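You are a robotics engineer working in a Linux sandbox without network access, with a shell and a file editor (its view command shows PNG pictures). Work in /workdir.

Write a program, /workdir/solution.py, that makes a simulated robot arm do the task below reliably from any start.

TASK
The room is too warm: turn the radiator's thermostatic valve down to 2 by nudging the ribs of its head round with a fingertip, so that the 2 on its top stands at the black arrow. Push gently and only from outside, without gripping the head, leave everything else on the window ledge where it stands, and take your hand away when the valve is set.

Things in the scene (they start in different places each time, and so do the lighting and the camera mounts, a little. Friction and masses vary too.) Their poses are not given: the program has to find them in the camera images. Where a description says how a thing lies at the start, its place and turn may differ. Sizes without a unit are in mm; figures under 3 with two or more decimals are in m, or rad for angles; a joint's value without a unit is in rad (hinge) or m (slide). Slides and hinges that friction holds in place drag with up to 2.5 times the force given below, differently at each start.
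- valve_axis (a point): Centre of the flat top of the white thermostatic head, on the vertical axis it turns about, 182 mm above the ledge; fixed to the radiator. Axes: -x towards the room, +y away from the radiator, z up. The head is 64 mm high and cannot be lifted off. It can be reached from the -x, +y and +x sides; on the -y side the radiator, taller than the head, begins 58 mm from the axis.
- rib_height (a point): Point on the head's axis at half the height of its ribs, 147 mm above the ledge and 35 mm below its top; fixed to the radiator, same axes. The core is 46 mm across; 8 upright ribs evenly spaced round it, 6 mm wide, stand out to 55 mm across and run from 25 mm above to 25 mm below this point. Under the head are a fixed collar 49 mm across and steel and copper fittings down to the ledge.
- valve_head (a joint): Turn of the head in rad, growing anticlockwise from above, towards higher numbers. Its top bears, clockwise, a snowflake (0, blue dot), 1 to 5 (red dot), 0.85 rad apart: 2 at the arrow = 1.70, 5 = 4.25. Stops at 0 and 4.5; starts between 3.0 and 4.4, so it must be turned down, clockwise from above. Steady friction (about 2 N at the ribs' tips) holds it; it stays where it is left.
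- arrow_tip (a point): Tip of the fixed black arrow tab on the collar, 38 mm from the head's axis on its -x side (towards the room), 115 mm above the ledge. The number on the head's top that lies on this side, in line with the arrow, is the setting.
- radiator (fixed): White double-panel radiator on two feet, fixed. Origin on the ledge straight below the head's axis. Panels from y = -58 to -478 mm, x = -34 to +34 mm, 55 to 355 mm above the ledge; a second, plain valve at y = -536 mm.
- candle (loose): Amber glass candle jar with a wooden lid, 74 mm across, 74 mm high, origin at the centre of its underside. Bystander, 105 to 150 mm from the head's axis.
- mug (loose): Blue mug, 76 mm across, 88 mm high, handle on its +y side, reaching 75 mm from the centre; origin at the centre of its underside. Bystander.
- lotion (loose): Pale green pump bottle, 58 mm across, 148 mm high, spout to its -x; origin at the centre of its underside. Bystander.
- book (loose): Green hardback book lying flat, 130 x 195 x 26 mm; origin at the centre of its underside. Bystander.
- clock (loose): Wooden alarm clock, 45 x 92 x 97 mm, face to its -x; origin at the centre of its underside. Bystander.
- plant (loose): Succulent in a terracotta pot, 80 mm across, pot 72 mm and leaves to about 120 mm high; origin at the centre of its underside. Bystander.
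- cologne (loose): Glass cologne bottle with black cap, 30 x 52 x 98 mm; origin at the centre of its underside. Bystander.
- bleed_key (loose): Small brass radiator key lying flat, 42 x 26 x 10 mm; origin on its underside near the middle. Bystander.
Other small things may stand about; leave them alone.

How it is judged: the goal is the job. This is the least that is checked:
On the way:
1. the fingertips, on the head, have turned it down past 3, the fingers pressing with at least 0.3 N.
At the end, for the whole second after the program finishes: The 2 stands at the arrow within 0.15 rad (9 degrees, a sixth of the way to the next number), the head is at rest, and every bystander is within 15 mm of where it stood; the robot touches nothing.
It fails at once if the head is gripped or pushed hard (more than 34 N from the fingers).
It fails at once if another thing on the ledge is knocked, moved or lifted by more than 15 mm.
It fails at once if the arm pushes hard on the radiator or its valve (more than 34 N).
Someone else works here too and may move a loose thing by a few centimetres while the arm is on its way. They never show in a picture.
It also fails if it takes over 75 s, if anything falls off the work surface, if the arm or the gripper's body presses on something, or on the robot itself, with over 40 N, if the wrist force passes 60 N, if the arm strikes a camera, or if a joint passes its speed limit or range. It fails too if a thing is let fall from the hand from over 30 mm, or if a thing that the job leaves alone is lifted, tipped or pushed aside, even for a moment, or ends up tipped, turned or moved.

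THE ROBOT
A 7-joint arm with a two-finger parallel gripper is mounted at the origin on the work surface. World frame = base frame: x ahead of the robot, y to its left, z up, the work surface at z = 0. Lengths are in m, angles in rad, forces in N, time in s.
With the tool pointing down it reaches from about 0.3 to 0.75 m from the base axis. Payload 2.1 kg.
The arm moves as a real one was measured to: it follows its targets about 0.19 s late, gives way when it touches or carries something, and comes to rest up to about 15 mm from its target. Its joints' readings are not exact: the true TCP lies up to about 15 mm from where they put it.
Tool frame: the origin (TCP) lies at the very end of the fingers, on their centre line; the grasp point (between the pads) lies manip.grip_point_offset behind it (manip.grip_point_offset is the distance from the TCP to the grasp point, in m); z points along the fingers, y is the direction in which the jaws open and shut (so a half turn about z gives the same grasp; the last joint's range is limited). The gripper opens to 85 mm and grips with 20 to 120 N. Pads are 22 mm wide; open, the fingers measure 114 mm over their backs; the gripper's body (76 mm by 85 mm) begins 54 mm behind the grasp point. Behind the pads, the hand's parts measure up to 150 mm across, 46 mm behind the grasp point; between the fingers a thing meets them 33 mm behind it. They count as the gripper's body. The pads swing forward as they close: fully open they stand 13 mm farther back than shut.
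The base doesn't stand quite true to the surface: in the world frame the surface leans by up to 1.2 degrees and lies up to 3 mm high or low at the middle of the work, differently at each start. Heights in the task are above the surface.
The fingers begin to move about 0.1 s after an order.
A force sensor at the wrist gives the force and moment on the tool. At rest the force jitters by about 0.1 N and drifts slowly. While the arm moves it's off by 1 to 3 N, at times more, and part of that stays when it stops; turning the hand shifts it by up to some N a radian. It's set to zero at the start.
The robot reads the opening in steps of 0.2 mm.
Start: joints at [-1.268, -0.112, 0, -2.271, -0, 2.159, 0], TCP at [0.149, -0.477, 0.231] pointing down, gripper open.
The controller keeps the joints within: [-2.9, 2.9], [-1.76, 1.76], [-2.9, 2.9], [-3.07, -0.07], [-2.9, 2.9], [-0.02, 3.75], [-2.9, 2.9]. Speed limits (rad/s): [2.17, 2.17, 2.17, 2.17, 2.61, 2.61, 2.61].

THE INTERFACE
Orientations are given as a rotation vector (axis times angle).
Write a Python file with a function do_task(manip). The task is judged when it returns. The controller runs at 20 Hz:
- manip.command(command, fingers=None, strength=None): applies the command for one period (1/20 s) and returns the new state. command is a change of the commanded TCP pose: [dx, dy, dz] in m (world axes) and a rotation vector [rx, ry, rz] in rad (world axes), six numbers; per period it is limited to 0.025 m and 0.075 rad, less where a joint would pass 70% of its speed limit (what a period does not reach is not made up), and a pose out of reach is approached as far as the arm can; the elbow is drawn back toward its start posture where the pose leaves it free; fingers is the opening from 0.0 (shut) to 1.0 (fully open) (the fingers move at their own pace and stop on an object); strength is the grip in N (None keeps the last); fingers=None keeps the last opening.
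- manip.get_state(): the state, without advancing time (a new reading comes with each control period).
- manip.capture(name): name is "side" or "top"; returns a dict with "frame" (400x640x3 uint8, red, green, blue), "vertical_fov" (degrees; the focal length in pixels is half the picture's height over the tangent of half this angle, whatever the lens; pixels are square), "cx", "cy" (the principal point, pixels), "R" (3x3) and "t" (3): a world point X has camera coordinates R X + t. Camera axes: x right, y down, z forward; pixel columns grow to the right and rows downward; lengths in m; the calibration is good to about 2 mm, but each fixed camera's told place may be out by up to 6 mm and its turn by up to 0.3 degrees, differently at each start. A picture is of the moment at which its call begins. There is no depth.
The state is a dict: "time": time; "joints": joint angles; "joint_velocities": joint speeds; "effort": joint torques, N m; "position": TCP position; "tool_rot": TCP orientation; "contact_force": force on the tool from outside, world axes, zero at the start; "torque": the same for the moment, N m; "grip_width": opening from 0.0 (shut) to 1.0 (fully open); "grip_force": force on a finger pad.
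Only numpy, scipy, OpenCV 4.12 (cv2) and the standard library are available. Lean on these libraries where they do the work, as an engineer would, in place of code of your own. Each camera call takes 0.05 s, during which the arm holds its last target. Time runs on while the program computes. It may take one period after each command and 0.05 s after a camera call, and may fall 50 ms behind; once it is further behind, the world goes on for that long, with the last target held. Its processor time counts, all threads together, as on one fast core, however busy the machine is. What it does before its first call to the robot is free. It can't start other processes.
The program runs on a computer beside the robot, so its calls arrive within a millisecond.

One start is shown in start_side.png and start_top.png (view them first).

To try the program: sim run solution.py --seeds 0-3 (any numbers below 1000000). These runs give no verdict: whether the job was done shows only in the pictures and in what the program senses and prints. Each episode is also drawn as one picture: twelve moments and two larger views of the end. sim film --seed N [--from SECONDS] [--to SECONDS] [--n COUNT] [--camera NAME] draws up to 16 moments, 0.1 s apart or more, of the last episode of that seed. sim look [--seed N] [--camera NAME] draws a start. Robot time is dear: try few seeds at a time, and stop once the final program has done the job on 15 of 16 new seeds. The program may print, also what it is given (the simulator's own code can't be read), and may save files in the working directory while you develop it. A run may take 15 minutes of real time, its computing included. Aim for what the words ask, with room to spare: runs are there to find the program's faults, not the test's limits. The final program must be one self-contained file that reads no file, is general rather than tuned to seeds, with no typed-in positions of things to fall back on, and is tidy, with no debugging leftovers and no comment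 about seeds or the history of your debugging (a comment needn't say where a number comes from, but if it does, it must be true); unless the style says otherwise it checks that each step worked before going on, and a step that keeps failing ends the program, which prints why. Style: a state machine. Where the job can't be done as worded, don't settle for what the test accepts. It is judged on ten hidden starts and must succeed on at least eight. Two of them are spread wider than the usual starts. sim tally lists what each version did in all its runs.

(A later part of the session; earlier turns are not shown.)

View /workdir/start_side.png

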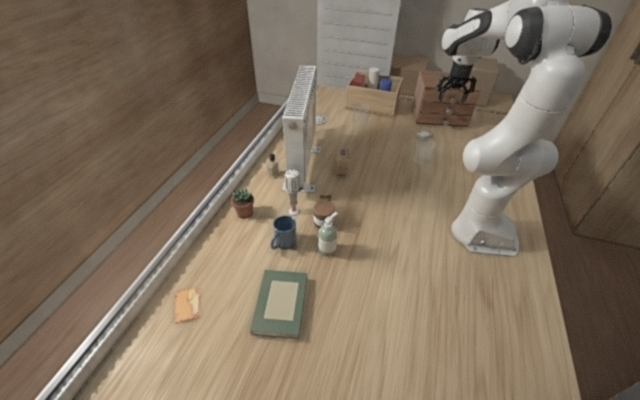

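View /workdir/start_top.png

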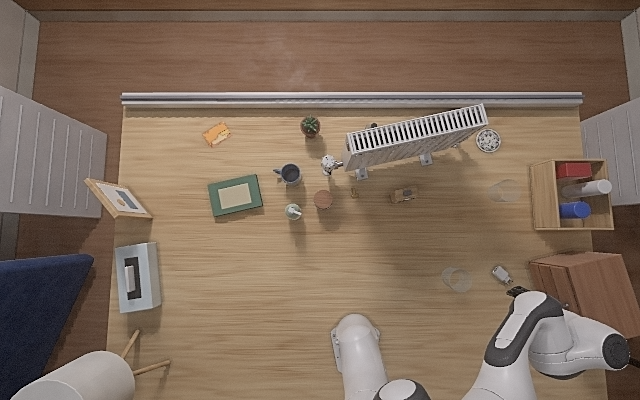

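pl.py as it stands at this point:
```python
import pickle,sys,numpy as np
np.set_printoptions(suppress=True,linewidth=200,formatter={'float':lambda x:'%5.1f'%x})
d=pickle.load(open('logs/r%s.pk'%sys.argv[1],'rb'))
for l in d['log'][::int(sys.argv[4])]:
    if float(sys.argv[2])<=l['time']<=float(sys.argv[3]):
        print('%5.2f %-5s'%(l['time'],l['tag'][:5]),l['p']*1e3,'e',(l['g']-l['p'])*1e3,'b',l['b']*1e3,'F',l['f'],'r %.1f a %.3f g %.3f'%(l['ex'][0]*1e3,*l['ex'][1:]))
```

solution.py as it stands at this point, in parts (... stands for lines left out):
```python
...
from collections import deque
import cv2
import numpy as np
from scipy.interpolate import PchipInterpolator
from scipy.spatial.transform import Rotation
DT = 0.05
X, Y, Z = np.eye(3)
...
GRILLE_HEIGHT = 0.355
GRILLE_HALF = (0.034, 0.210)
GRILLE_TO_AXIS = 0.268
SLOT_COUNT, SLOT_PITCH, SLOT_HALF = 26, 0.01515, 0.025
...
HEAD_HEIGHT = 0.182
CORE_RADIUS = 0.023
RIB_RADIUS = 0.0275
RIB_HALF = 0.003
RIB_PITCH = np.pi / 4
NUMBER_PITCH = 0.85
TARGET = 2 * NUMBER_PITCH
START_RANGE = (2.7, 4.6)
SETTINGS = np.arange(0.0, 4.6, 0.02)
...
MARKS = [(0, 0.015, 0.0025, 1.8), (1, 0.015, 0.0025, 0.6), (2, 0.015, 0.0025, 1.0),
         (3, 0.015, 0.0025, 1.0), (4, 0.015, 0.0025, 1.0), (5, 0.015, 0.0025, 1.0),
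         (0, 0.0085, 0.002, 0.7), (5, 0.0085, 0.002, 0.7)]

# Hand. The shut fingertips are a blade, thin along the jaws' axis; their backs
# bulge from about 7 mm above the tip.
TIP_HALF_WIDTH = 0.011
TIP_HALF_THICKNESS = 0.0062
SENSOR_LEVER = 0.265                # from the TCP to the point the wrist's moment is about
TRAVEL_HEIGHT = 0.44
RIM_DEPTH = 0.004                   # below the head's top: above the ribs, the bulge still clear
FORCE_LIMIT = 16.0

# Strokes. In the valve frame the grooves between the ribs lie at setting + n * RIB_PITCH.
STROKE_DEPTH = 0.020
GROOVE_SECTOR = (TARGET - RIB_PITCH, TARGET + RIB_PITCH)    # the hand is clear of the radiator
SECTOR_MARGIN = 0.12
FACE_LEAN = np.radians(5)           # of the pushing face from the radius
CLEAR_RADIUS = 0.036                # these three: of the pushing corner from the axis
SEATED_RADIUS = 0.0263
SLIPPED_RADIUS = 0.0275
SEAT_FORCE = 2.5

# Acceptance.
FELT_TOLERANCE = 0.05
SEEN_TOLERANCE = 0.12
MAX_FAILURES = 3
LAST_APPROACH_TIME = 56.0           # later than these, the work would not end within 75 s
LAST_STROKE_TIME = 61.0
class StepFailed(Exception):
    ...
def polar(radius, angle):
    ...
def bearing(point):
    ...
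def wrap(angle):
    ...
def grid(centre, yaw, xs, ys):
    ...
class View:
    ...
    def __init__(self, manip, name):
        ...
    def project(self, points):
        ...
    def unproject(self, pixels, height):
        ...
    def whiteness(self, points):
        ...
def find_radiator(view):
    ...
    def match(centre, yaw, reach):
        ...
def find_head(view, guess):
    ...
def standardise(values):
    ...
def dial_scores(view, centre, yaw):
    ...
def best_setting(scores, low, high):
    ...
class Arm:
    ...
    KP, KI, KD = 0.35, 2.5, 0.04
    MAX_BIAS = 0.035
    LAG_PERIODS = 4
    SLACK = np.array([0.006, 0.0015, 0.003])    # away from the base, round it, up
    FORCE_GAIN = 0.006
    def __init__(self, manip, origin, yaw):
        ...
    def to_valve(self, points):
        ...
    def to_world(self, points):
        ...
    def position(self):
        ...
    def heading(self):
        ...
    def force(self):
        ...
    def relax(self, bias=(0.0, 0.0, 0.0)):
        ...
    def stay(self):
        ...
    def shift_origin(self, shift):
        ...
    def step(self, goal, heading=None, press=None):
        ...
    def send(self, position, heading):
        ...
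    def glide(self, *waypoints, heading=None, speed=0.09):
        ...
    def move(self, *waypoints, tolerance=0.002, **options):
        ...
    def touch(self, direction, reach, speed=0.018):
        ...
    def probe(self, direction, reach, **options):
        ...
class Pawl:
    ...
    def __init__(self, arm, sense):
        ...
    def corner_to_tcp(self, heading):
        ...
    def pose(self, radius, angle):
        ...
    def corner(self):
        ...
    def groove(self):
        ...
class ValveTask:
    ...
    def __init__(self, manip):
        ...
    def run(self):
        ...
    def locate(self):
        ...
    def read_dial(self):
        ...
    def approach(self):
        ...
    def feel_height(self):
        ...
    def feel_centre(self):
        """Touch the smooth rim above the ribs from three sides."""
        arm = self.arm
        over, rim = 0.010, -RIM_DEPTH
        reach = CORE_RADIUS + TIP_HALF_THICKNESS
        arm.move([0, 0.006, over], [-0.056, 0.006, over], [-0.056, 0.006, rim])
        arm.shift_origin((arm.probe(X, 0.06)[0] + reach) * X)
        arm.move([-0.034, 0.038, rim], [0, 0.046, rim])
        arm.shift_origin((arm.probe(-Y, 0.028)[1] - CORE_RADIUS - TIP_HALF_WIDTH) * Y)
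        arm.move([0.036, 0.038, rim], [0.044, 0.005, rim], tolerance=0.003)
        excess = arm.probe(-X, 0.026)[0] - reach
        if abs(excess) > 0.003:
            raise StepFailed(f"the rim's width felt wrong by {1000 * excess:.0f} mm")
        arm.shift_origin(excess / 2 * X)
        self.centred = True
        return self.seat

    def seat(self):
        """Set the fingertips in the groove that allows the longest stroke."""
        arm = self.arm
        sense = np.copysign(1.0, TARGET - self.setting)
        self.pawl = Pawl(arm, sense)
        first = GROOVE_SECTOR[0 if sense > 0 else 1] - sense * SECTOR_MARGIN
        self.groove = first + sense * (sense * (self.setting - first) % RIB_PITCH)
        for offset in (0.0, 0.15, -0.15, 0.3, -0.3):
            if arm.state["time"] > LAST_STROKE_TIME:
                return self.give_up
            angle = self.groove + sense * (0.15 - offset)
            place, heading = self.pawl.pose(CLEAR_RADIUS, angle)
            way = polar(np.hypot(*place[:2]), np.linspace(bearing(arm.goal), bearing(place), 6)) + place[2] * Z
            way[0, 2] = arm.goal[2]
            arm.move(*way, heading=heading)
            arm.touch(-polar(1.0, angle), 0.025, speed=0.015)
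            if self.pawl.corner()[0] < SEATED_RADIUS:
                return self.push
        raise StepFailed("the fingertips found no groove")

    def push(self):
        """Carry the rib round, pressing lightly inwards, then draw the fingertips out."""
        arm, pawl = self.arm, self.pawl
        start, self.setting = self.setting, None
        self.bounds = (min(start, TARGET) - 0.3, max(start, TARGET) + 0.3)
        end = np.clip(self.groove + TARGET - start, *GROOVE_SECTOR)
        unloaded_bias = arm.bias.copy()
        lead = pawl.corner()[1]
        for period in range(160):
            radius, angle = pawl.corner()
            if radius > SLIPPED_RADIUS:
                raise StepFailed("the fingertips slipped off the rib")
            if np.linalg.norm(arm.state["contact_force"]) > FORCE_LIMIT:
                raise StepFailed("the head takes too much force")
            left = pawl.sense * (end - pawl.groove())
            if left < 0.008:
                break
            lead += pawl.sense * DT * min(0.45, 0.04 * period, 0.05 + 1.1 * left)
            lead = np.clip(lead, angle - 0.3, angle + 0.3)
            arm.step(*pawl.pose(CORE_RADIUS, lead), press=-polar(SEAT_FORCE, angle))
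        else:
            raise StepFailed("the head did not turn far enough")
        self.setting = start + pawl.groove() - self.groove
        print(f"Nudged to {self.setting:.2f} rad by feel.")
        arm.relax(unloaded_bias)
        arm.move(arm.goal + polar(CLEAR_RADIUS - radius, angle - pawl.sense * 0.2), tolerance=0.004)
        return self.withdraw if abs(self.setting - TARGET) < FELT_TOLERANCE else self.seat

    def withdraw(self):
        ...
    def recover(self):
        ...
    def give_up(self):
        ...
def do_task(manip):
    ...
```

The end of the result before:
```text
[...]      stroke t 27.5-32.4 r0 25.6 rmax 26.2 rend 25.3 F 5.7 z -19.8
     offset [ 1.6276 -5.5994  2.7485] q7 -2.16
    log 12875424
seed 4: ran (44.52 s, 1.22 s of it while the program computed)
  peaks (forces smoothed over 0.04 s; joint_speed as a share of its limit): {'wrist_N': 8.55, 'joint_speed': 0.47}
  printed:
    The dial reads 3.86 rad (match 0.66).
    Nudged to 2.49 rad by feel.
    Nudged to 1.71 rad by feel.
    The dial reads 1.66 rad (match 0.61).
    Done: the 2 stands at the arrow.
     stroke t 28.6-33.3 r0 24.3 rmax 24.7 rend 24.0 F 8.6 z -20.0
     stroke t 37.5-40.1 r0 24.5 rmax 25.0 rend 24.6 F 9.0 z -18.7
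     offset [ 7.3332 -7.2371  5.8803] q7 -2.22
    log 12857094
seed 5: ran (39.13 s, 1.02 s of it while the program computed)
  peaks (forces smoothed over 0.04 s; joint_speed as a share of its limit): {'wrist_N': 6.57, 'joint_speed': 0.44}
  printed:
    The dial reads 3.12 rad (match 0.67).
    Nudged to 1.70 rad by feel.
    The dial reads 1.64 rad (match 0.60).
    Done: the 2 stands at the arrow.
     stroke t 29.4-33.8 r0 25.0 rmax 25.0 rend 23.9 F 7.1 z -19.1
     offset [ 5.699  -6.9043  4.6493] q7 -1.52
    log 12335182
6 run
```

```bash
cd /workdir; python3 pl.py 12875424 27 31 4;python3 pl.py 12875424 31 33.2 2; echo;python3 pl.py 12335182 32.5 34.6 2; echo; python3 pl.py 12857094 39.2 40.8 2; echo; python3 pl.py 12875424 16 24.5 3
cat > v2.py <<'E'
import pickle,glob,os,sys
from solution import *
class M:
    def __init__(s,c):s.c=iter(c)
    def capture(s,n):return next(s.c)
def load(f):
    d=pickle.load(open(f,'rb'));c=[x[3] for x in d['caps'] if x[0]=='top']
    return d,View(M(c[:4]),'top'),View(M(c[-4:]),'top')
if __name__=='__main__':
    out=[];n=int(sys.argv[1])
    for f in sorted(glob.glob('logs/r*.pk'),key=os.path.getmtime)[-n:]:
        d,v0,v=load(f);g=np.arange(.045,-.045,-.00025)
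        im=cv2.remap(v.image,v.project(grid(d['c'],d['yaw'],g,g)).astype('f4'),None,cv2.INTER_CUBIC).clip(0,255).astype('u1')[...,::-1].copy()
        for k in range(6):
            p=polar(.015,np.pi+1.7-.85*k)/.00025;cv2.circle(im,(int(180-p[1]),int(180-p[0])),18,(0,255,0) if k==2 else (0,0,255),1)
        cv2.putText(im,f[6:14],(5,20),0,.6,(0,255,255));out.append(im)
    while len(out)%4:out.append(0*out[0])
    cv2.imwrite('a.png',np.vstack([np.hstack(out[i:i+4]) for i in range(0,len(out),4)]))
E
python3 v2.py 6
```

View /workdir/a.png

```text
27.05 touch [-29.8  30.8 -20.2] e [  2.5  -1.2   0.2] b [  1.9   1.8   3.4] F [  0.0  -0.1   0.1] r 30.9 a 2.234 g 2.536
27.25 touch [-27.1  29.0 -19.8] e [  1.6  -1.7  -0.2] b [  2.3   2.0   3.4] F [  0.0  -0.0  -0.4] r 27.8 a 2.200 g 2.484
27.45 touch [-25.6  27.5 -20.1] e [  1.8  -2.7   0.1] b [  2.4   2.0   3.4] F [ -2.7   1.8   1.3] r 25.6 a 2.185 g 2.462
27.65 push  [-25.6  27.5 -20.1] e [  1.8  -2.0   0.1] b [  1.9   2.6   3.4] F [ -2.9   1.9   1.3] r 25.6 a 2.184 g 2.461
27.85 push  [-25.5  27.5 -20.1] e [  2.8  -1.0   0.1] b [  1.5   3.3   3.5] F [ -3.0   1.3   1.1] r 25.7 a 2.181 g 2.458
28.05 push  [-25.0  28.3 -20.2] e [  4.4  -0.2   0.2] b [  2.2   3.4   3.5] F [ -2.4   0.8   0.5] r 25.9 a 2.160 g 2.437
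28.25 push  [-22.1  30.5 -20.8] e [  4.1  -0.6   0.8] b [  3.3   3.1   3.7] F [ -2.6   1.1  -0.5] r 25.8 a 2.054 g 2.333
28.45 push  [-19.8  32.2 -20.8] e [  4.5  -0.8   0.8] b [  4.0   2.9   4.1] F [ -4.1   1.2   0.2] r 25.9 a 1.984 g 2.262
28.65 push  [-17.3  33.8 -20.7] e [  5.0  -1.2   0.7] b [  5.0   3.1   4.5] F [ -4.2   1.1  -0.6] r 26.0 a 1.914 g 2.191
28.85 push  [-13.8  35.4 -20.6] e [  4.4  -1.8   0.6] b [  6.2   2.7   4.9] F [ -4.2   1.4  -0.5] r 26.1 a 1.805 g 2.084
29.05 push  [-10.2  36.5 -20.5] e [  3.8  -2.2   0.5] b [  7.1   2.0   5.1] F [ -4.2   1.7  -0.7] r 26.1 a 1.701 g 1.980
29.25 push  [ -6.6  37.3 -20.4] e [  3.4  -2.6   0.4] b [  7.8   1.1   5.3] F [ -4.3   2.1  -0.4] r 26.1 a 1.600 g 1.881
29.45 push  [ -2.9  37.8 -20.3] e [  2.8  -2.9   0.3] b [  8.3  -0.0   5.5] F [ -4.1   2.4  -0.6] r 26.1 a 1.498 g 1.779
29.65 push  [  0.9  37.8 -20.2] e [  2.2  -3.0   0.2] b [  8.5  -1.3   5.6] F [ -3.9   2.9  -2.0] r 26.1 a 1.393 g 1.675
29.85 push  [  4.6  37.4 -20.1] e [  1.5  -3.1   0.1] b [  8.3  -2.4   5.7] F [ -3.6   3.4  -1.7] r 26.1 a 1.289 g 1.572
30.05 push  [  8.3  36.6 -20.0] e [  1.0  -3.0   0.0] b [  7.9  -3.3   5.7] F [ -3.2   3.9  -1.4] r 26.0 a 1.186 g 1.469
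30.25 push  [ 11.8  35.5 -19.9] e [  0.4  -2.8  -0.1] b [  7.4  -4.0   5.7] F [ -2.8   4.3  -1.4] r 25.9 a 1.082 g 1.366
30.45 push  [ 15.2  34.0 -19.9] e [ -0.1  -2.6  -0.1] b [  6.6  -4.5   5.6] F [ -2.3   4.5  -1.8] r 25.8 a 0.978 g 1.263
30.65 push  [ 18.2  32.3 -19.8] e [ -0.7  -2.1  -0.2] b [  5.7  -4.8   5.5] F [ -2.0   4.4  -1.1] r 25.7 a 0.881 g 1.167
30.85 push  [ 20.7  30.7 -19.8] e [ -1.4  -1.6  -0.2] b [  4.6  -5.1   5.4] F [ -1.7   4.4  -1.3] r 25.6 a 0.799 g 1.086
31.05 push  [ 22.2  29.5 -19.8] e [ -1.8  -1.2  -0.2] b [  3.5  -5.2   5.3] F [ -1.3   4.4  -1.3] r 25.5 a 0.747 g 1.033
31.15 push  [ 22.7  29.1 -19.8] e [ -1.8  -1.2  -0.2] b [  3.0  -5.2   5.3] F [ -1.1   4.4  -1.4] r 25.5 a 0.733 g 1.019
31.25 push  [ 23.1  28.8 -19.8] e [ -1.7  -1.3  -0.2] b [  2.5  -5.2   5.2] F [ -1.1   4.4  -1.5] r 25.5 a 0.725 g 1.009
31.35 push  [ 23.4  28.7 -19.8] e [ -1.6  -1.5  -0.2] b [  2.1  -5.2   5.1] F [ -1.0   4.4  -1.8] r 25.4 a 0.720 g 1.004
31.45 push  [ 23.6  28.5 -19.8] e [ -1.4  -1.6  -0.2] b [  1.8  -5.3   5.1] F [ -0.9   4.4  -1.4] r 25.4 a 0.717 g 0.999
31.55 push  [ 23.9  28.4 -19.8] e [ -1.3  -1.8  -0.2] b [  1.5  -5.3   5.0] F [ -0.9   4.4  -1.5] r 25.4 a 0.714 g 0.995
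31.65 push  [ 24.1  28.2 -19.8] e [ -1.1  -2.0  -0.2] b [  1.3  -5.4   5.0] F [ -0.9   4.4  -1.0] r 25.4 a 0.709 g 0.989
31.75 push  [ 24.4  28.0 -19.8] e [ -1.1  -2.1  -0.2] b [  1.1  -5.6   4.9] F [ -0.9   4.5  -1.5] r 25.4 a 0.703 g 0.983
31.85 push  [ 24.6  27.8 -19.8] e [ -1.0  -2.1  -0.2] b [  0.9  -5.8   4.8] F [ -0.9   4.4  -1.7] r 25.4 a 0.695 g 0.975
31.95 push  [ 24.9  27.6 -19.8] e [ -1.0  -2.2  -0.2] b [  0.8  -6.0   4.8] F [ -0.9   4.4  -1.4] r 25.4 a 0.687 g 0.966
32.05 push  [ 25.2  27.3 -19.8] e [ -1.0  -2.2  -0.2] b [  0.6  -6.2   4.7] F [ -0.8   4.4  -1.2] r 25.4 a 0.678 g 0.957
32.15 push  [ 25.4  27.1 -19.8] e [ -1.0  -2.2  -0.2] b [  0.5  -6.5   4.7] F [ -0.8   4.4  -1.1] r 25.4 a 0.670 g 0.948
32.25 push  [ 25.7  26.8 -19.8] e [ -1.0  -2.1  -0.2] b [  0.3  -6.7   4.6] F [ -0.7   4.5  -1.4] r 25.3 a 0.661 g 0.939
32.35 push  [ 25.9  26.5 -19.8] e [ -1.1  -2.0  -0.2] b [  0.3  -6.9   4.6] F [ -0.6   4.6  -1.2] r 25.3 a 0.648 g 0.927
32.45 glide [ 26.2  26.1 -19.8] e [  0.1   0.5   0.0] b [  2.4   2.0   3.4] F [ -0.4   4.7  -1.1] r 25.3 a 0.633 g 0.912
32.55 glide [ 26.4  26.6 -19.8] e [  1.9   2.1   0.0] b [  2.3   2.1   3.4] F [ -0.6  -0.1  -0.5] r 25.7 a 0.649 g 0.927
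32.65 glide [ 27.3  27.9 -19.2] e [  3.8   4.0  -0.6] b [  2.2   1.9   3.4] F [ -0.7  -0.2   0.0] r 27.1 a 0.670 g 0.951
32.75 glide [ 30.4  29.5 -17.9] e [  2.5   4.5  -1.9] b [  2.2   1.9   3.2] F [ -0.6  -0.2   0.5] r 30.5 a 0.647 g 0.941
32.85 move  [ 34.4  31.8 -17.4] e [ -1.2   2.5  -2.4] b [  1.9   2.2   2.6] F [ -0.5  -0.2   0.4] r 35.1 a 0.632 g 0.937
32.95 move  [ 36.5  34.3 -18.8] e [ -3.2  -0.0  -1.0] b [  1.3   2.5   2.1] F [ -0.4  -0.1   0.4] r 38.3 a 0.653 g 0.976
33.05 move  [ 36.3  35.7 -20.9] e [ -3.0  -1.4   1.1] b [  0.4   2.3   2.0] F [ -0.5  -0.0  -0.0] r 38.9 a 0.684 g 1.022
33.15 glide [ 36.0  35.7 -21.7] e [ -2.8  -1.3   2.6] b [ -0.3   2.0   2.4] F [ -0.6  -0.1   0.0] r 38.8 a 0.689 g 1.028

32.58 push  [ 17.9  31.0 -19.2] e [  1.4  -1.9  -0.8] b [  0.7  -9.8  -1.5] F [ -2.8   5.1   3.4] r 24.1 a 0.885 g 1.164
32.68 push  [ 19.1  30.2 -19.2] e [  1.1  -1.8  -0.8] b [  0.3 -10.0  -1.7] F [ -2.6   5.2   3.6] r 24.1 a 0.843 g 1.123
32.78 push  [ 20.2  29.5 -19.2] e [  0.8  -1.6  -0.8] b [ -0.0 -10.2  -1.9] F [ -2.3   5.2   2.5] r 24.1 a 0.807 g 1.087
32.88 push  [ 21.0  28.9 -19.2] e [  0.5  -1.5  -0.8] b [ -0.3 -10.4  -2.1] F [ -2.1   5.2   3.0] r 24.0 a 0.778 g 1.057
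32.98 push  [ 21.7  28.4 -19.2] e [  0.4  -1.4  -0.8] b [ -0.6 -10.6  -2.2] F [ -1.9   5.3   3.6] r 24.0 a 0.757 g 1.035
33.08 push  [ 22.2  28.0 -19.2] e [  0.4  -1.4  -0.8] b [ -0.9 -10.7  -2.4] F [ -1.7   5.4   2.9] r 24.0 a 0.742 g 1.019
33.18 push  [ 22.6  27.7 -19.3] e [  0.4  -1.5  -0.7] b [ -1.0 -10.8  -2.6] F [ -1.5   5.3   3.1] r 24.0 a 0.732 g 1.008
33.28 push  [ 22.9  27.5 -19.3] e [  0.5  -1.6  -0.7] b [ -1.1 -10.9  -2.8] F [ -1.4   5.3   3.4] r 24.0 a 0.724 g 0.999
33.38 push  [ 23.2  27.3 -19.3] e [  0.6  -1.8  -0.7] b [ -1.1 -11.0  -3.0] F [ -1.4   5.3   3.6] r 24.0 a 0.717 g 0.991
33.48 push  [ 23.5  27.1 -19.3] e [  0.6  -1.9  -0.7] b [ -1.2 -11.3  -3.2] F [ -1.3   5.2   3.4] r 24.0 a 0.711 g 0.983
33.58 push  [ 23.8  26.8 -19.3] e [  0.6  -1.9  -0.7] b [ -1.1 -11.5  -3.4] F [ -1.3   5.4   3.4] r 23.9 a 0.699 g 0.971
33.68 push  [ 24.3  26.3 -19.3] e [  0.4  -1.6  -0.7] b [ -1.1 -11.7  -3.5] F [ -1.2   5.5   3.3] r 23.9 a 0.678 g 0.950
33.78 push  [ 24.8  25.7 -19.3] e [  0.1  -1.2  -0.7] b [ -1.1 -11.9  -3.7] F [ -1.1   5.5   3.6] r 23.9 a 0.650 g 0.925
33.88 glide [ 25.3  25.1 -19.3] e [  0.1   0.6   0.0] b [ -0.4   0.9   3.7] F [ -1.1   5.6   3.5] r 23.9 a 0.624 g 0.901
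33.98 glide [ 25.3  25.6 -18.9] e [  2.3   2.5  -0.5] b [ -0.4   1.0   3.6] F [  0.0  -0.3   0.2] r 24.1 a 0.647 g 0.920
34.08 glide [ 25.5  26.7 -17.9] e [  5.1   5.0  -1.4] b [ -0.4   0.9   3.5] F [ -0.9  -0.2   0.3] r 24.9 a 0.676 g 0.948
34.18 glide [ 27.9  29.4 -16.7] e [  5.0   4.6  -2.7] b [ -0.2   1.0   3.0] F [ -0.7  -0.2   0.6] r 28.5 a 0.701 g 0.990
34.28 move  [ 31.1  33.2 -16.7] e [  2.1   1.2  -2.6] b [  0.1   1.1   2.3] F [ -0.6  -0.1   0.3] r 33.4 a 0.726 g 1.047
34.38 move  [ 33.5  36.2 -18.7] e [ -0.4  -1.8  -0.6] b [  0.2   1.0   1.8] F [ -0.6  -0.0   0.1] r 37.2 a 0.743 g 1.096
34.48 move  [ 34.6  37.4 -21.4] e [ -1.5  -3.0   2.1] b [  0.1   0.4   1.8] F [ -0.6  -0.0  -0.0] r 38.8 a 0.746 g 1.111
34.58 move  [ 34.8  37.0 -23.0] e [ -1.7  -2.6   3.7] b [ -0.3  -0.3   2.5] F [ -0.7  -0.1  -0.5] r 38.7 a 0.735 g 1.094

39.26 push  [-12.9  34.5 -18.9] e [  4.7  -0.6  -1.1] b [  8.8  -1.3   0.7] F [ -6.9   0.3   3.5] r 24.8 a 1.802 g 2.072
39.36 push  [-10.8  35.1 -18.9] e [  4.1  -0.9  -1.1] b [  9.3  -2.0   0.4] F [ -7.0   0.7   4.6] r 24.8 a 1.735 g 2.007
39.46 push  [ -8.7  35.6 -19.0] e [  3.2  -1.1  -1.0] b [  9.6  -2.7   0.2] F [ -6.9   1.1   4.3] r 24.8 a 1.666 g 1.942
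39.56 push  [ -6.6  35.9 -19.0] e [  2.2  -1.3  -1.0] b [  9.8  -3.4  -0.1] F [ -6.8   1.6   5.2] r 24.7 a 1.600 g 1.878
39.66 push  [ -4.7  36.1 -19.0] e [  1.1  -1.4  -1.0] b [  9.8  -4.0  -0.3] F [ -6.7   2.1   5.2] r 24.7 a 1.540 g 1.820
39.76 push  [ -3.2  36.1 -19.1] e [  0.2  -1.4  -0.9] b [  9.7  -4.5  -0.6] F [ -6.6   2.6   4.9] r 24.7 a 1.492 g 1.774
39.86 push  [ -2.1  36.1 -19.1] e [ -0.5  -1.3  -0.9] b [  9.4  -4.9  -0.8] F [ -6.4   3.0   5.6] r 24.6 a 1.458 g 1.742
39.96 push  [ -1.4  36.1 -19.1] e [ -0.9  -1.3  -0.9] b [  9.1  -5.1  -1.0] F [ -6.2   3.2   5.6] r 24.6 a 1.436 g 1.720
40.06 push  [ -0.9  36.1 -19.1] e [ -1.1  -1.3  -0.9] b [  8.7  -5.2  -1.2] F [ -6.1   3.3   5.4] r 24.6 a 1.423 g 1.708
40.16 glide [ -0.8  36.2 -19.1] e [ -0.3   1.6  -0.0] b [  3.6  -4.1   1.7] F [ -5.8   3.2   5.2] r 24.6 a 1.421 g 1.704
40.26 glide [ -0.8  36.5 -19.1] e [ -0.4   5.3  -0.0] b [  3.6  -4.1   1.7] F [ -4.2  -0.0   3.5] r 24.9 a 1.428 g 1.710
40.36 glide [ -0.8  36.8 -19.1] e [ -0.6   9.0  -0.0] b [  3.5  -4.0   1.7] F [ -2.8  -1.4   1.1] r 25.2 a 1.432 g 1.714
40.46 glide [ -0.9  38.4 -19.1] e [ -0.6   9.1  -0.0] b [  3.4  -3.1   1.7] F [ -0.4  -0.4  -0.2] r 26.8 a 1.445 g 1.728
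40.56 move  [ -1.2  42.8 -19.1] e [ -0.4   4.7  -0.0] b [  3.3  -1.7   1.7] F [ -0.3  -0.2  -0.4] r 31.1 a 1.472 g 1.764
40.66 move  [ -1.5  47.3 -19.1] e [ -0.0   0.2  -0.0] b [  3.3  -0.9   1.7] F [ -0.3   0.1  -0.2] r 35.5 a 1.492 g 1.802
40.76 move  [ -1.6  49.0 -19.1] e [  0.1  -1.5  -0.0] b [  3.3  -1.0   1.7] F [ -0.3   0.1   0.1] r 37.2 a 1.499 g 1.816

16.10 touch [-46.4   4.9  -4.4] e [  3.0   1.1   0.4] b [  1.0   2.8   2.2] F [ -0.1  -0.0  -0.5] r 0.0 a 0.000 g 0.000
16.25 touch [-43.3   5.2  -4.8] e [  2.6   0.8   0.8] b [  1.1   3.2   2.5] F [ -0.1  -0.0   0.8] r 0.0 a 0.000 g 0.000
16.40 touch [-40.0   5.5  -4.5] e [  2.0   0.5   0.5] b [  1.0   3.4   2.7] F [ -0.1   0.0   0.3] r 0.0 a 0.000 g 0.000
16.55 touch [-37.0   5.5  -4.0] e [  1.7   0.5   0.0] b [  0.7   3.6   2.9] F [ -0.1  -0.0  -0.1] r 0.0 a 0.000 g 0.000
16.70 touch [-34.3   5.5  -3.8] e [  1.7   0.5  -0.2] b [  0.3   3.8   2.9] F [ -0.1  -0.0   0.4] r 0.0 a 0.000 g 0.000
16.85 touch [-31.7   5.6  -3.9] e [  1.8   0.4  -0.1] b [ -0.1   4.0   2.8] F [ -0.1  -0.0  -0.4] r 0.0 a 0.000 g 0.000
17.00 touch [-29.1   5.6  -4.1] e [  1.9   0.4   0.1] b [ -0.4   4.1   2.8] F [ -0.2  -0.0   0.3] r 0.0 a 0.000 g 0.000
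17.15 glide [-28.8   5.6  -4.1] e [ -0.4   0.0  -0.0] b [ -0.5   4.2   2.8] F [ -2.3  -0.1   0.8] r 0.0 a 0.000 g 0.000
17.30 glide [-28.8   5.6  -4.2] e [ -4.2   0.0   0.0] b [ -0.5   4.2   2.8] F [ -1.8  -0.2   1.5] r 0.0 a 0.000 g 0.000
17.45 glide [-29.4   5.7  -4.7] e [ -6.4  -0.0   0.5] b [ -1.0   4.2   2.9] F [  0.1  -0.0   0.2] r 0.0 a 0.000 g 0.000
17.60 glide [-34.3   6.2  -7.4] e [ -1.9   4.4   3.3] b [ -2.4   4.1   3.4] F [  2.6  -0.4   1.6] r 0.0 a 0.000 g 0.000
17.75 glide [-36.5   8.4  -6.0] e [  0.7  14.9   1.9] b [ -2.8   4.1   4.5] F [ -0.1  -0.3   0.3] r 0.0 a 0.000 g 0.000
17.90 glide [-35.8  18.8  -3.6] e [  1.3  17.2  -0.4] b [ -2.7   5.4   4.9] F [ -0.1  -0.3  -0.1] r 0.0 a 0.000 g 0.000
18.05 glide [-34.6  35.7  -2.6] e [  6.4   6.3  -1.4] b [ -2.7   6.7   4.5] F [ -0.0   0.2   0.3] r 0.0 a 0.000 g 0.000
18.20 glide [-32.3  46.0  -1.7] e [ 18.6  -0.8  -2.3] b [ -2.4   6.0   4.0] F [ -0.5   0.3  -0.2] r 0.0 a 0.000 g 0.000
18.35 glide [-20.0  46.7   1.3] e [ 17.6  -0.7  -5.3] b [ -0.4   4.8   2.7] F [ -0.3  -0.0   0.9] r 0.0 a 0.000 g 0.000
18.50 move  [ -5.2  46.3  -1.1] e [  5.2  -0.3  -2.9] b [  1.7   4.5   0.8] F [  0.1  -0.1   1.1] r 0.0 a 0.000 g 0.000
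18.65 move  [  2.6  46.4  -8.0] e [ -2.6  -0.4   4.0] b [  2.0   4.4   0.6] F [  0.1  -0.1  -0.2] r 0.0 a 0.000 g 0.000
18.80 move  [  4.1  46.3 -10.0] e [ -4.1  -0.3   6.0] b [  0.7   4.2   2.5] F [ -0.3  -0.1   0.1] r 0.0 a 0.000 g 0.000
18.95 move  [  4.7  46.3  -7.7] e [ -4.7  -0.3   3.7] b [ -0.9   4.1   4.5] F [ -0.0  -0.1   0.3] r 0.0 a 0.000 g 0.000
19.10 move  [  3.9  46.2  -5.3] e [ -3.9  -0.2   1.3] b [ -2.6   4.0   5.6] F [ -0.1  -0.1  -0.1] r 0.0 a 0.000 g 0.000
19.25 move  [  3.2  46.2  -2.6] e [ -3.2  -0.2  -1.4] b [ -3.9   3.9   5.8] F [ -0.1  -0.0   0.7] r 0.0 a 0.000 g 0.000
19.40 move  [  2.2  46.2  -1.9] e [ -2.2  -0.2  -2.1] b [ -5.1   3.9   5.1] F [ -0.0  -0.1   0.4] r 0.0 a 0.000 g 0.000
19.55 touch [ -0.7  46.3  -3.4] e [  0.7  -0.3  -0.6] b [ -5.5   3.7   4.4] F [ -0.1  -0.0  -0.2] r 0.0 a 0.000 g 0.000
19.70 touch [ -2.3  45.8  -4.5] e [  2.3  -2.5   0.5] b [ -5.0   3.7   4.4] F [ -0.0   0.1  -0.2] r 0.0 a 0.000 g 0.000
19.85 touch [ -2.4  43.7  -4.5] e [  2.4  -3.1   0.5] b [ -4.1   3.7   4.6] F [  0.0   0.1  -0.0] r 0.0 a 0.000 g 0.000
20.00 touch [ -2.6  40.9  -4.5] e [  2.6  -3.0   0.5] b [ -3.2   3.5   4.8] F [ -0.0   0.0   0.4] r 0.0 a 0.000 g 0.000
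20.15 touch [ -2.7  38.3  -4.5] e [  2.7  -3.1   0.5] b [ -2.2   3.4   5.0] F [ -0.1   0.0  -0.5] r 0.0 a 0.000 g 0.000
20.30 touch [ -1.7  35.9  -3.3] e [  1.7  -3.4  -0.7] b [ -1.2   3.2   5.0] F [ -0.0   0.1  -0.7] r 0.0 a 0.000 g 0.000
20.45 touch [ -0.2  33.3  -1.6] e [  0.2  -3.5  -2.4] b [ -0.8   2.9   4.5] F [ -0.1   0.2  -0.2] r 0.0 a 0.000 g 0.000
20.60 glide [  0.0  32.5  -1.4] e [  0.0   0.4   0.1] b [ -0.8   2.7   3.9] F [ -0.3   2.2   0.4] r 0.0 a 0.000 g 0.000
20.75 glide [  0.4  32.7  -1.1] e [ -0.4   4.0  -0.3] b [ -0.8   2.7   3.9] F [ -0.3   0.2  -0.1] r 0.0 a 0.000 g 0.000
20.90 glide [  0.9  34.3  -0.8] e [ -0.8   5.2  -0.6] b [ -1.0   3.1   3.7] F [ -0.1  -0.1  -0.1] r 0.0 a 0.000 g 0.000
21.05 glide [  1.1  39.8  -0.8] e [  3.7   1.2  -1.0] b [ -1.4   4.0   3.5] F [ -0.1   0.1  -0.4] r 0.0 a 0.000 g 0.000
21.20 glide [  3.3  41.8  -0.7] e [ 13.8  -1.2  -2.0] b [ -1.6   4.1   3.3] F [ -0.3   0.1   0.0] r 0.0 a 0.000 g 0.000
21.35 glide [ 12.2  41.3  -1.3] e [ 18.7  -2.0  -2.4] b [ -0.5   3.8   2.8] F [ -0.3  -0.0  -0.6] r 0.0 a 0.000 g 0.000
21.50 glide [ 26.2  40.5  -3.2] e [ 12.2  -5.0  -0.8] b [  1.4   3.5   2.3] F [ -0.1  -0.0   0.5] r 0.0 a 0.000 g 0.000
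21.65 glide [ 38.4  37.8  -5.7] e [  4.1 -15.3   1.7] b [  2.6   2.9   2.4] F [  0.1   0.3  -0.2] r 0.0 a 0.000 g 0.000
21.80 glide [ 44.9  27.3  -6.8] e [ -1.0 -17.4   2.8] b [  2.2   1.7   3.2] F [  0.1   0.3  -0.5] r 0.0 a 0.000 g 0.000
21.95 glide [ 46.9  10.3  -5.2] e [ -2.9  -5.3   1.2] b [  1.2   0.2   4.1] F [ -0.0  -0.2   0.2] r 0.0 a 0.000 g 0.000
22.10 move  [ 47.0  -0.1  -3.2] e [ -3.0   5.1  -0.8] b [  0.1   0.9   4.2] F [ -0.1  -0.4  -0.0] r 0.0 a 0.000 g 0.000
22.25 move  [ 46.9   1.0  -3.2] e [ -2.9   4.0  -0.8] b [ -1.0   2.8   3.9] F [ -0.1  -0.0  -0.1] r 0.0 a 0.000 g 0.000
22.40 move  [ 47.1   4.2  -3.3] e [ -3.1   0.8  -0.7] b [ -2.1   3.9   3.7] F [ -0.1   0.1  -0.2] r 0.0 a 0.000 g 0.000
22.55 move  [ 46.8   5.0  -3.8] e [ -2.8   0.0  -0.2] b [ -3.3   4.0   3.4] F [ -0.1  -0.0   0.2] r 0.0 a 0.000 g 0.000
22.70 touch [ 45.1   5.1  -5.5] e [ -2.9  -0.1   1.5] b [ -4.1   4.0   3.5] F [  0.0  -0.0   0.4] r 0.0 a 0.000 g 0.000
22.85 touch [ 42.3   5.4  -7.2] e [ -2.8  -0.4   3.2] b [ -4.4   3.9   4.3] F [  0.1  -0.0  -0.6] r 0.0 a 0.000 g 0.000
23.00 touch [ 39.4   5.7  -6.1] e [ -2.6  -0.7   2.1] b [ -4.3   3.7   5.5] F [  0.1  -0.1  -0.6] r 0.0 a 0.000 g 0.000
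23.15 touch [ 37.0   6.0  -3.0] e [ -2.9  -1.0  -1.0] b [ -4.4   3.4   5.9] F [  0.1  -0.1  -0.2] r 0.0 a 0.000 g 0.000
23.30 touch [ 33.5   6.1  -1.8] e [ -2.1  -1.1  -2.2] b [ -4.4   3.0   5.3] F [  0.1  -0.1  -0.3] r 0.0 a 0.000 g 0.000
23.45 touch [ 29.6   5.7  -2.9] e [ -0.9  -0.7  -1.1] b [ -4.0   2.7   4.6] F [  0.1  -0.1  -0.4] r 0.0 a 0.000 g 0.000
23.60 glide [ 28.9   5.6  -3.0] e [  0.3   0.0   0.1] b [ -3.6   2.5   4.3] F [  2.7   0.4  -0.0] r 0.0 a 0.000 g 0.000
23.75 glide [ 28.9   5.6  -2.9] e [  4.2  -0.0   0.0] b [ -3.6   2.5   4.4] F [  3.0   0.4  -1.2] r 0.0 a 0.000 g 0.000
23.90 glide [ 29.2   5.6  -2.7] e [  6.6   0.0  -0.3] b [ -3.1   2.5   4.4] F [  0.6   0.1  -0.7] r 0.0 a 0.000 g 0.000
24.05 glide [ 32.8   5.2  -0.6] e [  6.8   0.5  -2.3] b [ -1.4   2.5   4.0] F [ -0.0  -0.0   0.2] r 39.4 a -0.148 g nan
24.20 glide [ 38.3   5.0  -0.3] e [  8.7   2.0  -2.7] b [ -0.7   2.7   3.0] F [ -0.1  -0.1   0.0] r 44.9 a -0.133 g nan
24.35 glide [ 44.1   7.1  -2.9] e [  1.7   5.9  -5.8] b [  0.1   2.9   2.3] F [  0.1  -0.1  -0.2] r 50.7 a -0.074 g nan
24.50 glide [ 45.8  12.4  -8.8] e [ -5.4  13.1 -11.1] b [  0.8   2.9   2.6] F [  0.2  -0.4   0.9] r 52.8 a 0.034 g nan
```

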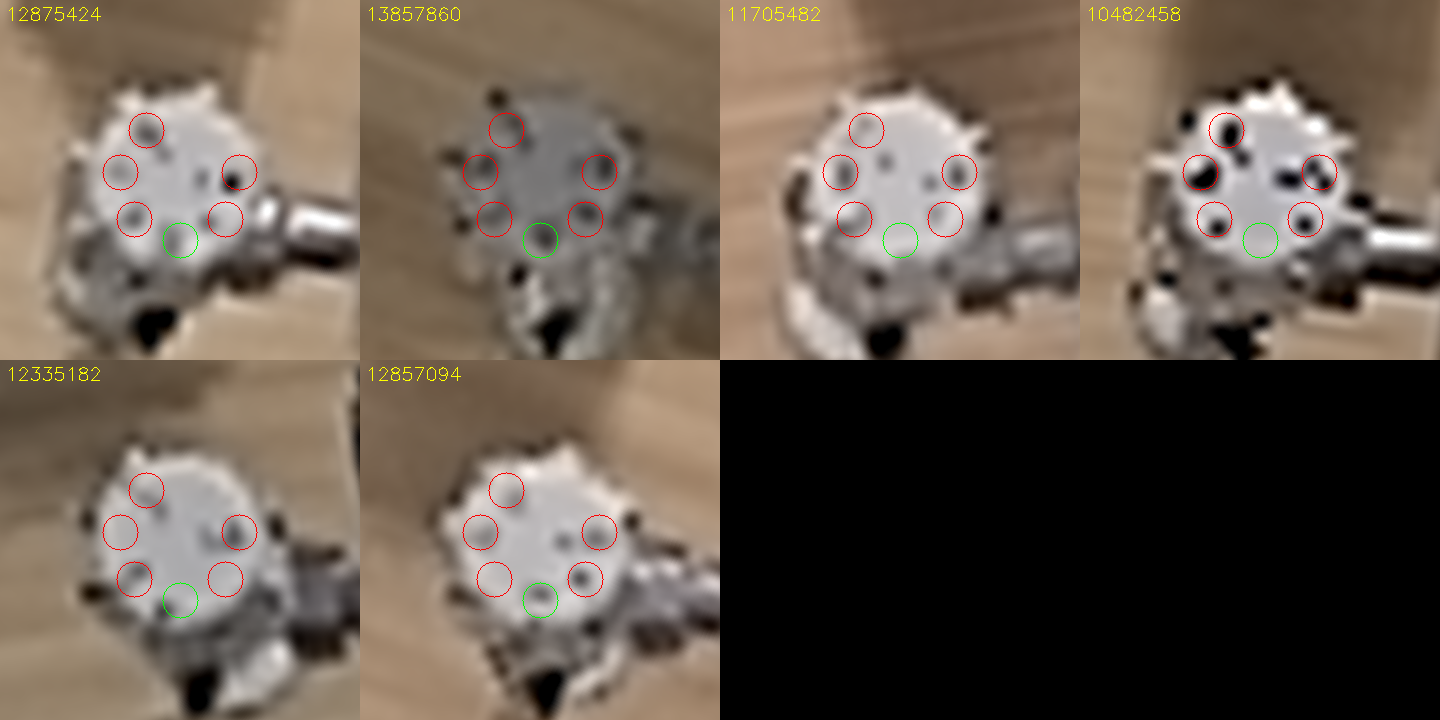

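```bash
cd /workdir; python3 - <<'E'
import pickle,numpy as np
np.set_printoptions(precision=2,suppress=True)
for l in pickle.load(open('logs/r12875424.pk','rb'))['log']:
    if 17.4<l['time']<17.8:print(l['time'],l['p']*1e3,l['contact_force'],l['torque'])
s=open('solution.py').read()
s=s.replace("RIM_DEPTH = 0.004                   #","RIM_DEPTH = 0.0048                  #")
s=s.replace("arm.probe(X, 0.06)[0]","self.probe_rim(X, 0.06)[0]").replace("arm.probe(-Y, 0.028)[1]","self.probe_rim(-Y, 0.028)[1]").replace("arm.probe(-X, 0.026)[0]","self.probe_rim(-X, 0.026)[0]")
s=s.replace('''    def seat(self):''','''    def probe_rim(self, direction, reach):
        """Probe until a touch lands at the right depth, clear of the rim's edge and of the ribs."""
        for _ in range(3):
            contact = self.arm.probe(direction, reach)
            if abs(contact[2] + RIM_DEPTH) < 0.002:
                return contact
            self.arm.move([*(contact - 0.010 * direction)[:2], -RIM_DEPTH], tolerance=0.003)
        raise StepFailed("the fingertips kept missing the rim")

    def seat(self):''')
s=s.replace('''        end = np.clip(self.groove + TARGET - start, *GROOVE_SECTOR)
''','''        # The last stroke ends mid-sector, where the touches place the head best.
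        pitches_beyond = round(abs(self.groove - start) / RIB_PITCH)
        end = TARGET + pawl.sense * RIB_PITCH * (pitches_beyond > 1)
''')
s=s.replace('''GROOVE_SECTOR = (TARGET - RIB_PITCH, TARGET + RIB_PITCH)    # the hand is clear of the radiator
SECTOR_MARGIN = 0.12
''','''SECTOR_HALF = RIB_PITCH + 0.12      # grooves this near the angle TARGET leave room for the hand
''')
s=s.replace("first = GROOVE_SECTOR[0 if sense > 0 else 1] - sense * SECTOR_MARGIN","first = TARGET - sense * SECTOR_HALF")
s=s.replace('''        lead = pawl.corner()[1]
''','''        lead, left = pawl.corner()[1], 0.0
''').replace('''            left = pawl.sense * (end - pawl.groove())
            if left < 0.008:
''','''            left_before, left = left, pawl.sense * (end - pawl.groove())
            if left < 0.005 + max(0.0, left_before - left):     # the arm runs on for a period
''')
open('solution.py','w').write(s)
E
cat > x3.py <<'E'
# dev: drive to the hard stop at 0
_rd=ValveTask.read_dial
def read_dial(self):
    n=_rd(self);self.setting+=np.pi/2;return n
ValveTask.read_dial=read_dial
TARGET=np.pi/2-.15;SECTOR_HALF=1.1;MAX_FAILURES=1;FORCE_LIMIT=13;LAST_STROKE_TIME=70
def extra(t):
    P=[l for l in _L if l['tag']=='push'][-45::4]
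    print([(round(l['ex'][2]-np.pi/2,3),round(np.linalg.norm(l['f'][:2]),1)) for l in P])
E
cat solution.py devtail.py x3.py > dev.py; mkdir -p keep; cp logs/r* keep/; sim run dev.py --seeds 3-6 | grep -v drawn
```

```text
17.45 [-29.37   5.68  -4.67] [ 0.24 -0.14 -0.33] [-0.11 -0.18 -0.  ]
17.5 [-30.84   5.81  -5.53] [ 0.14 -0.44 -0.66] [-0.12 -0.19 -0.  ]
17.55 [-32.47   6.    -6.59] [-0.29 -0.32 -0.6 ] [-0.12 -0.16 -0.  ]
17.6 [-34.27   6.21  -7.41] [2.15 0.17 1.07] [-0.05 -0.86 -0.01]
17.65 [-35.25   6.45  -7.15] [-0.1  -0.84 -0.65] [-0.15 -0.09 -0.  ]
17.7 [-36.09   7.07  -6.7 ] [ 0.33 -0.44 -0.32] [-0.17 -0.13  0.  ]
17.75 [-36.46   8.4   -5.97] [ 0.26 -1.19 -0.29] [-0.19 -0.14 -0.  ]
seed 3: ran (54.1 s, 0.8 s of it while the program computed)
  peaks (forces smoothed over 0.04 s; joint_speed as a share of its limit): {'wrist_N': 12.7, 'joint_speed': 0.46}
  printed:
    The dial reads 3.12 rad (match 0.73).
    Nudged to 3.00 rad by feel.
    Nudged to 2.21 rad by feel.
    push failed: the head takes too much force.
    Giving up, a step kept failing: the valve is not confirmed to be at 2.
    [(0.432, 4.3), (0.327, 4.5), (0.223, 4.7), (0.122, 4.9), (0.022, 5.0), (-0.017, 6.1), (-0.021, 6.8), (-0.024, 7.6), (-0.027, 8.6), (-0.031, 9.8), (-0.036, 11.1), (-0.041, 12.7)]
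     stroke t 29.3-34.5 r0 23.9 rmax 24.2 rend 23.9 F 5.2 z -19.5
     stroke t 39.4-42.8 r0 24.5 rmax 24.5 rend 24.2 F 7.7 z -18.3
     stroke t 46.8-50.2 r0 24.1 rmax 24.6 rend 24.6 F 12.8 z -19.8
     offset [ 1.2522 -3.6363  2.7485] q7 -2.16
    log 12875424
seed 4: ran (54.51 s, 1.01 s of it while the program computed)
  peaks (forces smoothed over 0.04 s; joint_speed as a share of its limit): {'wrist_N': 14.51, 'joint_speed': 0.46}
  printed:
    The dial reads 3.86 rad (match 0.66).
    Nudged to 3.79 rad by feel.
    Nudged to 2.22 rad by feel.
    push failed: the head takes too much force.
    Giving up, a step kept failing: the valve is not confirmed to be at 2.
    [(0.617, 4.2), (0.611, 5.9), (0.545, 6.1), (0.416, 6.4), (0.293, 6.8), (0.17, 7.1), (0.04, 7.2), (-0.004, 9.0), (-0.009, 9.8), (-0.014, 10.8), (-0.019, 12.0), (-0.024, 13.3)]
     stroke t 28.5-33.5 r0 24.3 rmax 24.6 rend 23.8 F 9.0 z -20.1
     stroke t 37.9-42.8 r0 24.5 rmax 24.8 rend 23.8 F 8.5 z -19.3
     stroke t 47.7-50.7 r0 24.6 rmax 24.8 rend 24.3 F 14.8 z -19.3
     offset [ 7.3192 -7.1982  5.8803] q7 -1.99
    log 12857094
seed 5: ran (54.68 s, 0.83 s of it while the program computed)
  peaks (forces smoothed over 0.04 s; joint_speed as a share of its limit): {'wrist_N': 12.99, 'joint_speed': 0.44}
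  printed:
    The dial reads 3.12 rad (match 0.67).
    Nudged to 3.00 rad by feel.
    Nudged to 2.21 rad by feel.
    push failed: the head takes too much force.
    Giving up, a step kept failing: the valve is not confirmed to be at 2.
    [(0.444, 5.6), (0.336, 5.7), (0.224, 5.8), (0.116, 5.8), (0.022, 5.7), (0.007, 6.6), (0.002, 7.4), (-0.001, 8.1), (-0.005, 9.0), (-0.009, 10.1), (-0.014, 11.2), (-0.018, 12.5)]
     stroke t 29.3-34.2 r0 25.1 rmax 25.1 rend 23.6 F 7.0 z -19.2
     stroke t 39.3-42.8 r0 25.2 rmax 25.2 rend 24.2 F 6.2 z -19.6
     stroke t 47.3-50.6 r0 24.6 rmax 24.9 rend 24.9 F 13.4 z -19.3
     offset [ 5.7118 -6.8444  4.6493] q7 -1.52
    log 12335182
seed 6: ran (62.07 s, 0.92 s of it while the program computed)
  peaks (forces smoothed over 0.04 s; joint_speed as a share of its limit): {'wrist_N': 13.08, 'joint_speed': 0.44}
  printed:
    The dial reads 4.38 rad (match 0.58).
    Nudged to 4.57 rad by feel.
    Nudged to 3.00 rad by feel.
    Nudged to 2.21 rad by feel.
    push failed: the head takes too much force.
    Giving up, a step kept failing: the valve is not confirmed to be at 2.
    [(0.394, 4.4), (0.272, 4.3), (0.159, 4.3), (0.059, 4.2), (0.012, 4.3), (0.004, 5.3), (-0.001, 6.5), (-0.006, 7.6), (-0.01, 8.5), (-0.014, 9.6), (-0.019, 10.8), (-0.024, 12.2)]
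     stroke t 28.4-32.7 r0 24.2 rmax 24.6 rend 23.5 F 5.8 z -18.6
     stroke t 37.1-42.1 r0 25.1 rmax 25.1 rend 23.5 F 7.4 z -19.4
     stroke t 47.0-50.5 r0 25.0 rmax 25.2 rend 24.2 F 4.5 z -19.6
     stroke t 54.9-58.2 r0 24.7 rmax 24.8 rend 24.8 F 13.1 z -18.9
     offset [ 5.634  -6.7038  5.5343] q7 -1.44
    log 10439421
4 run
```

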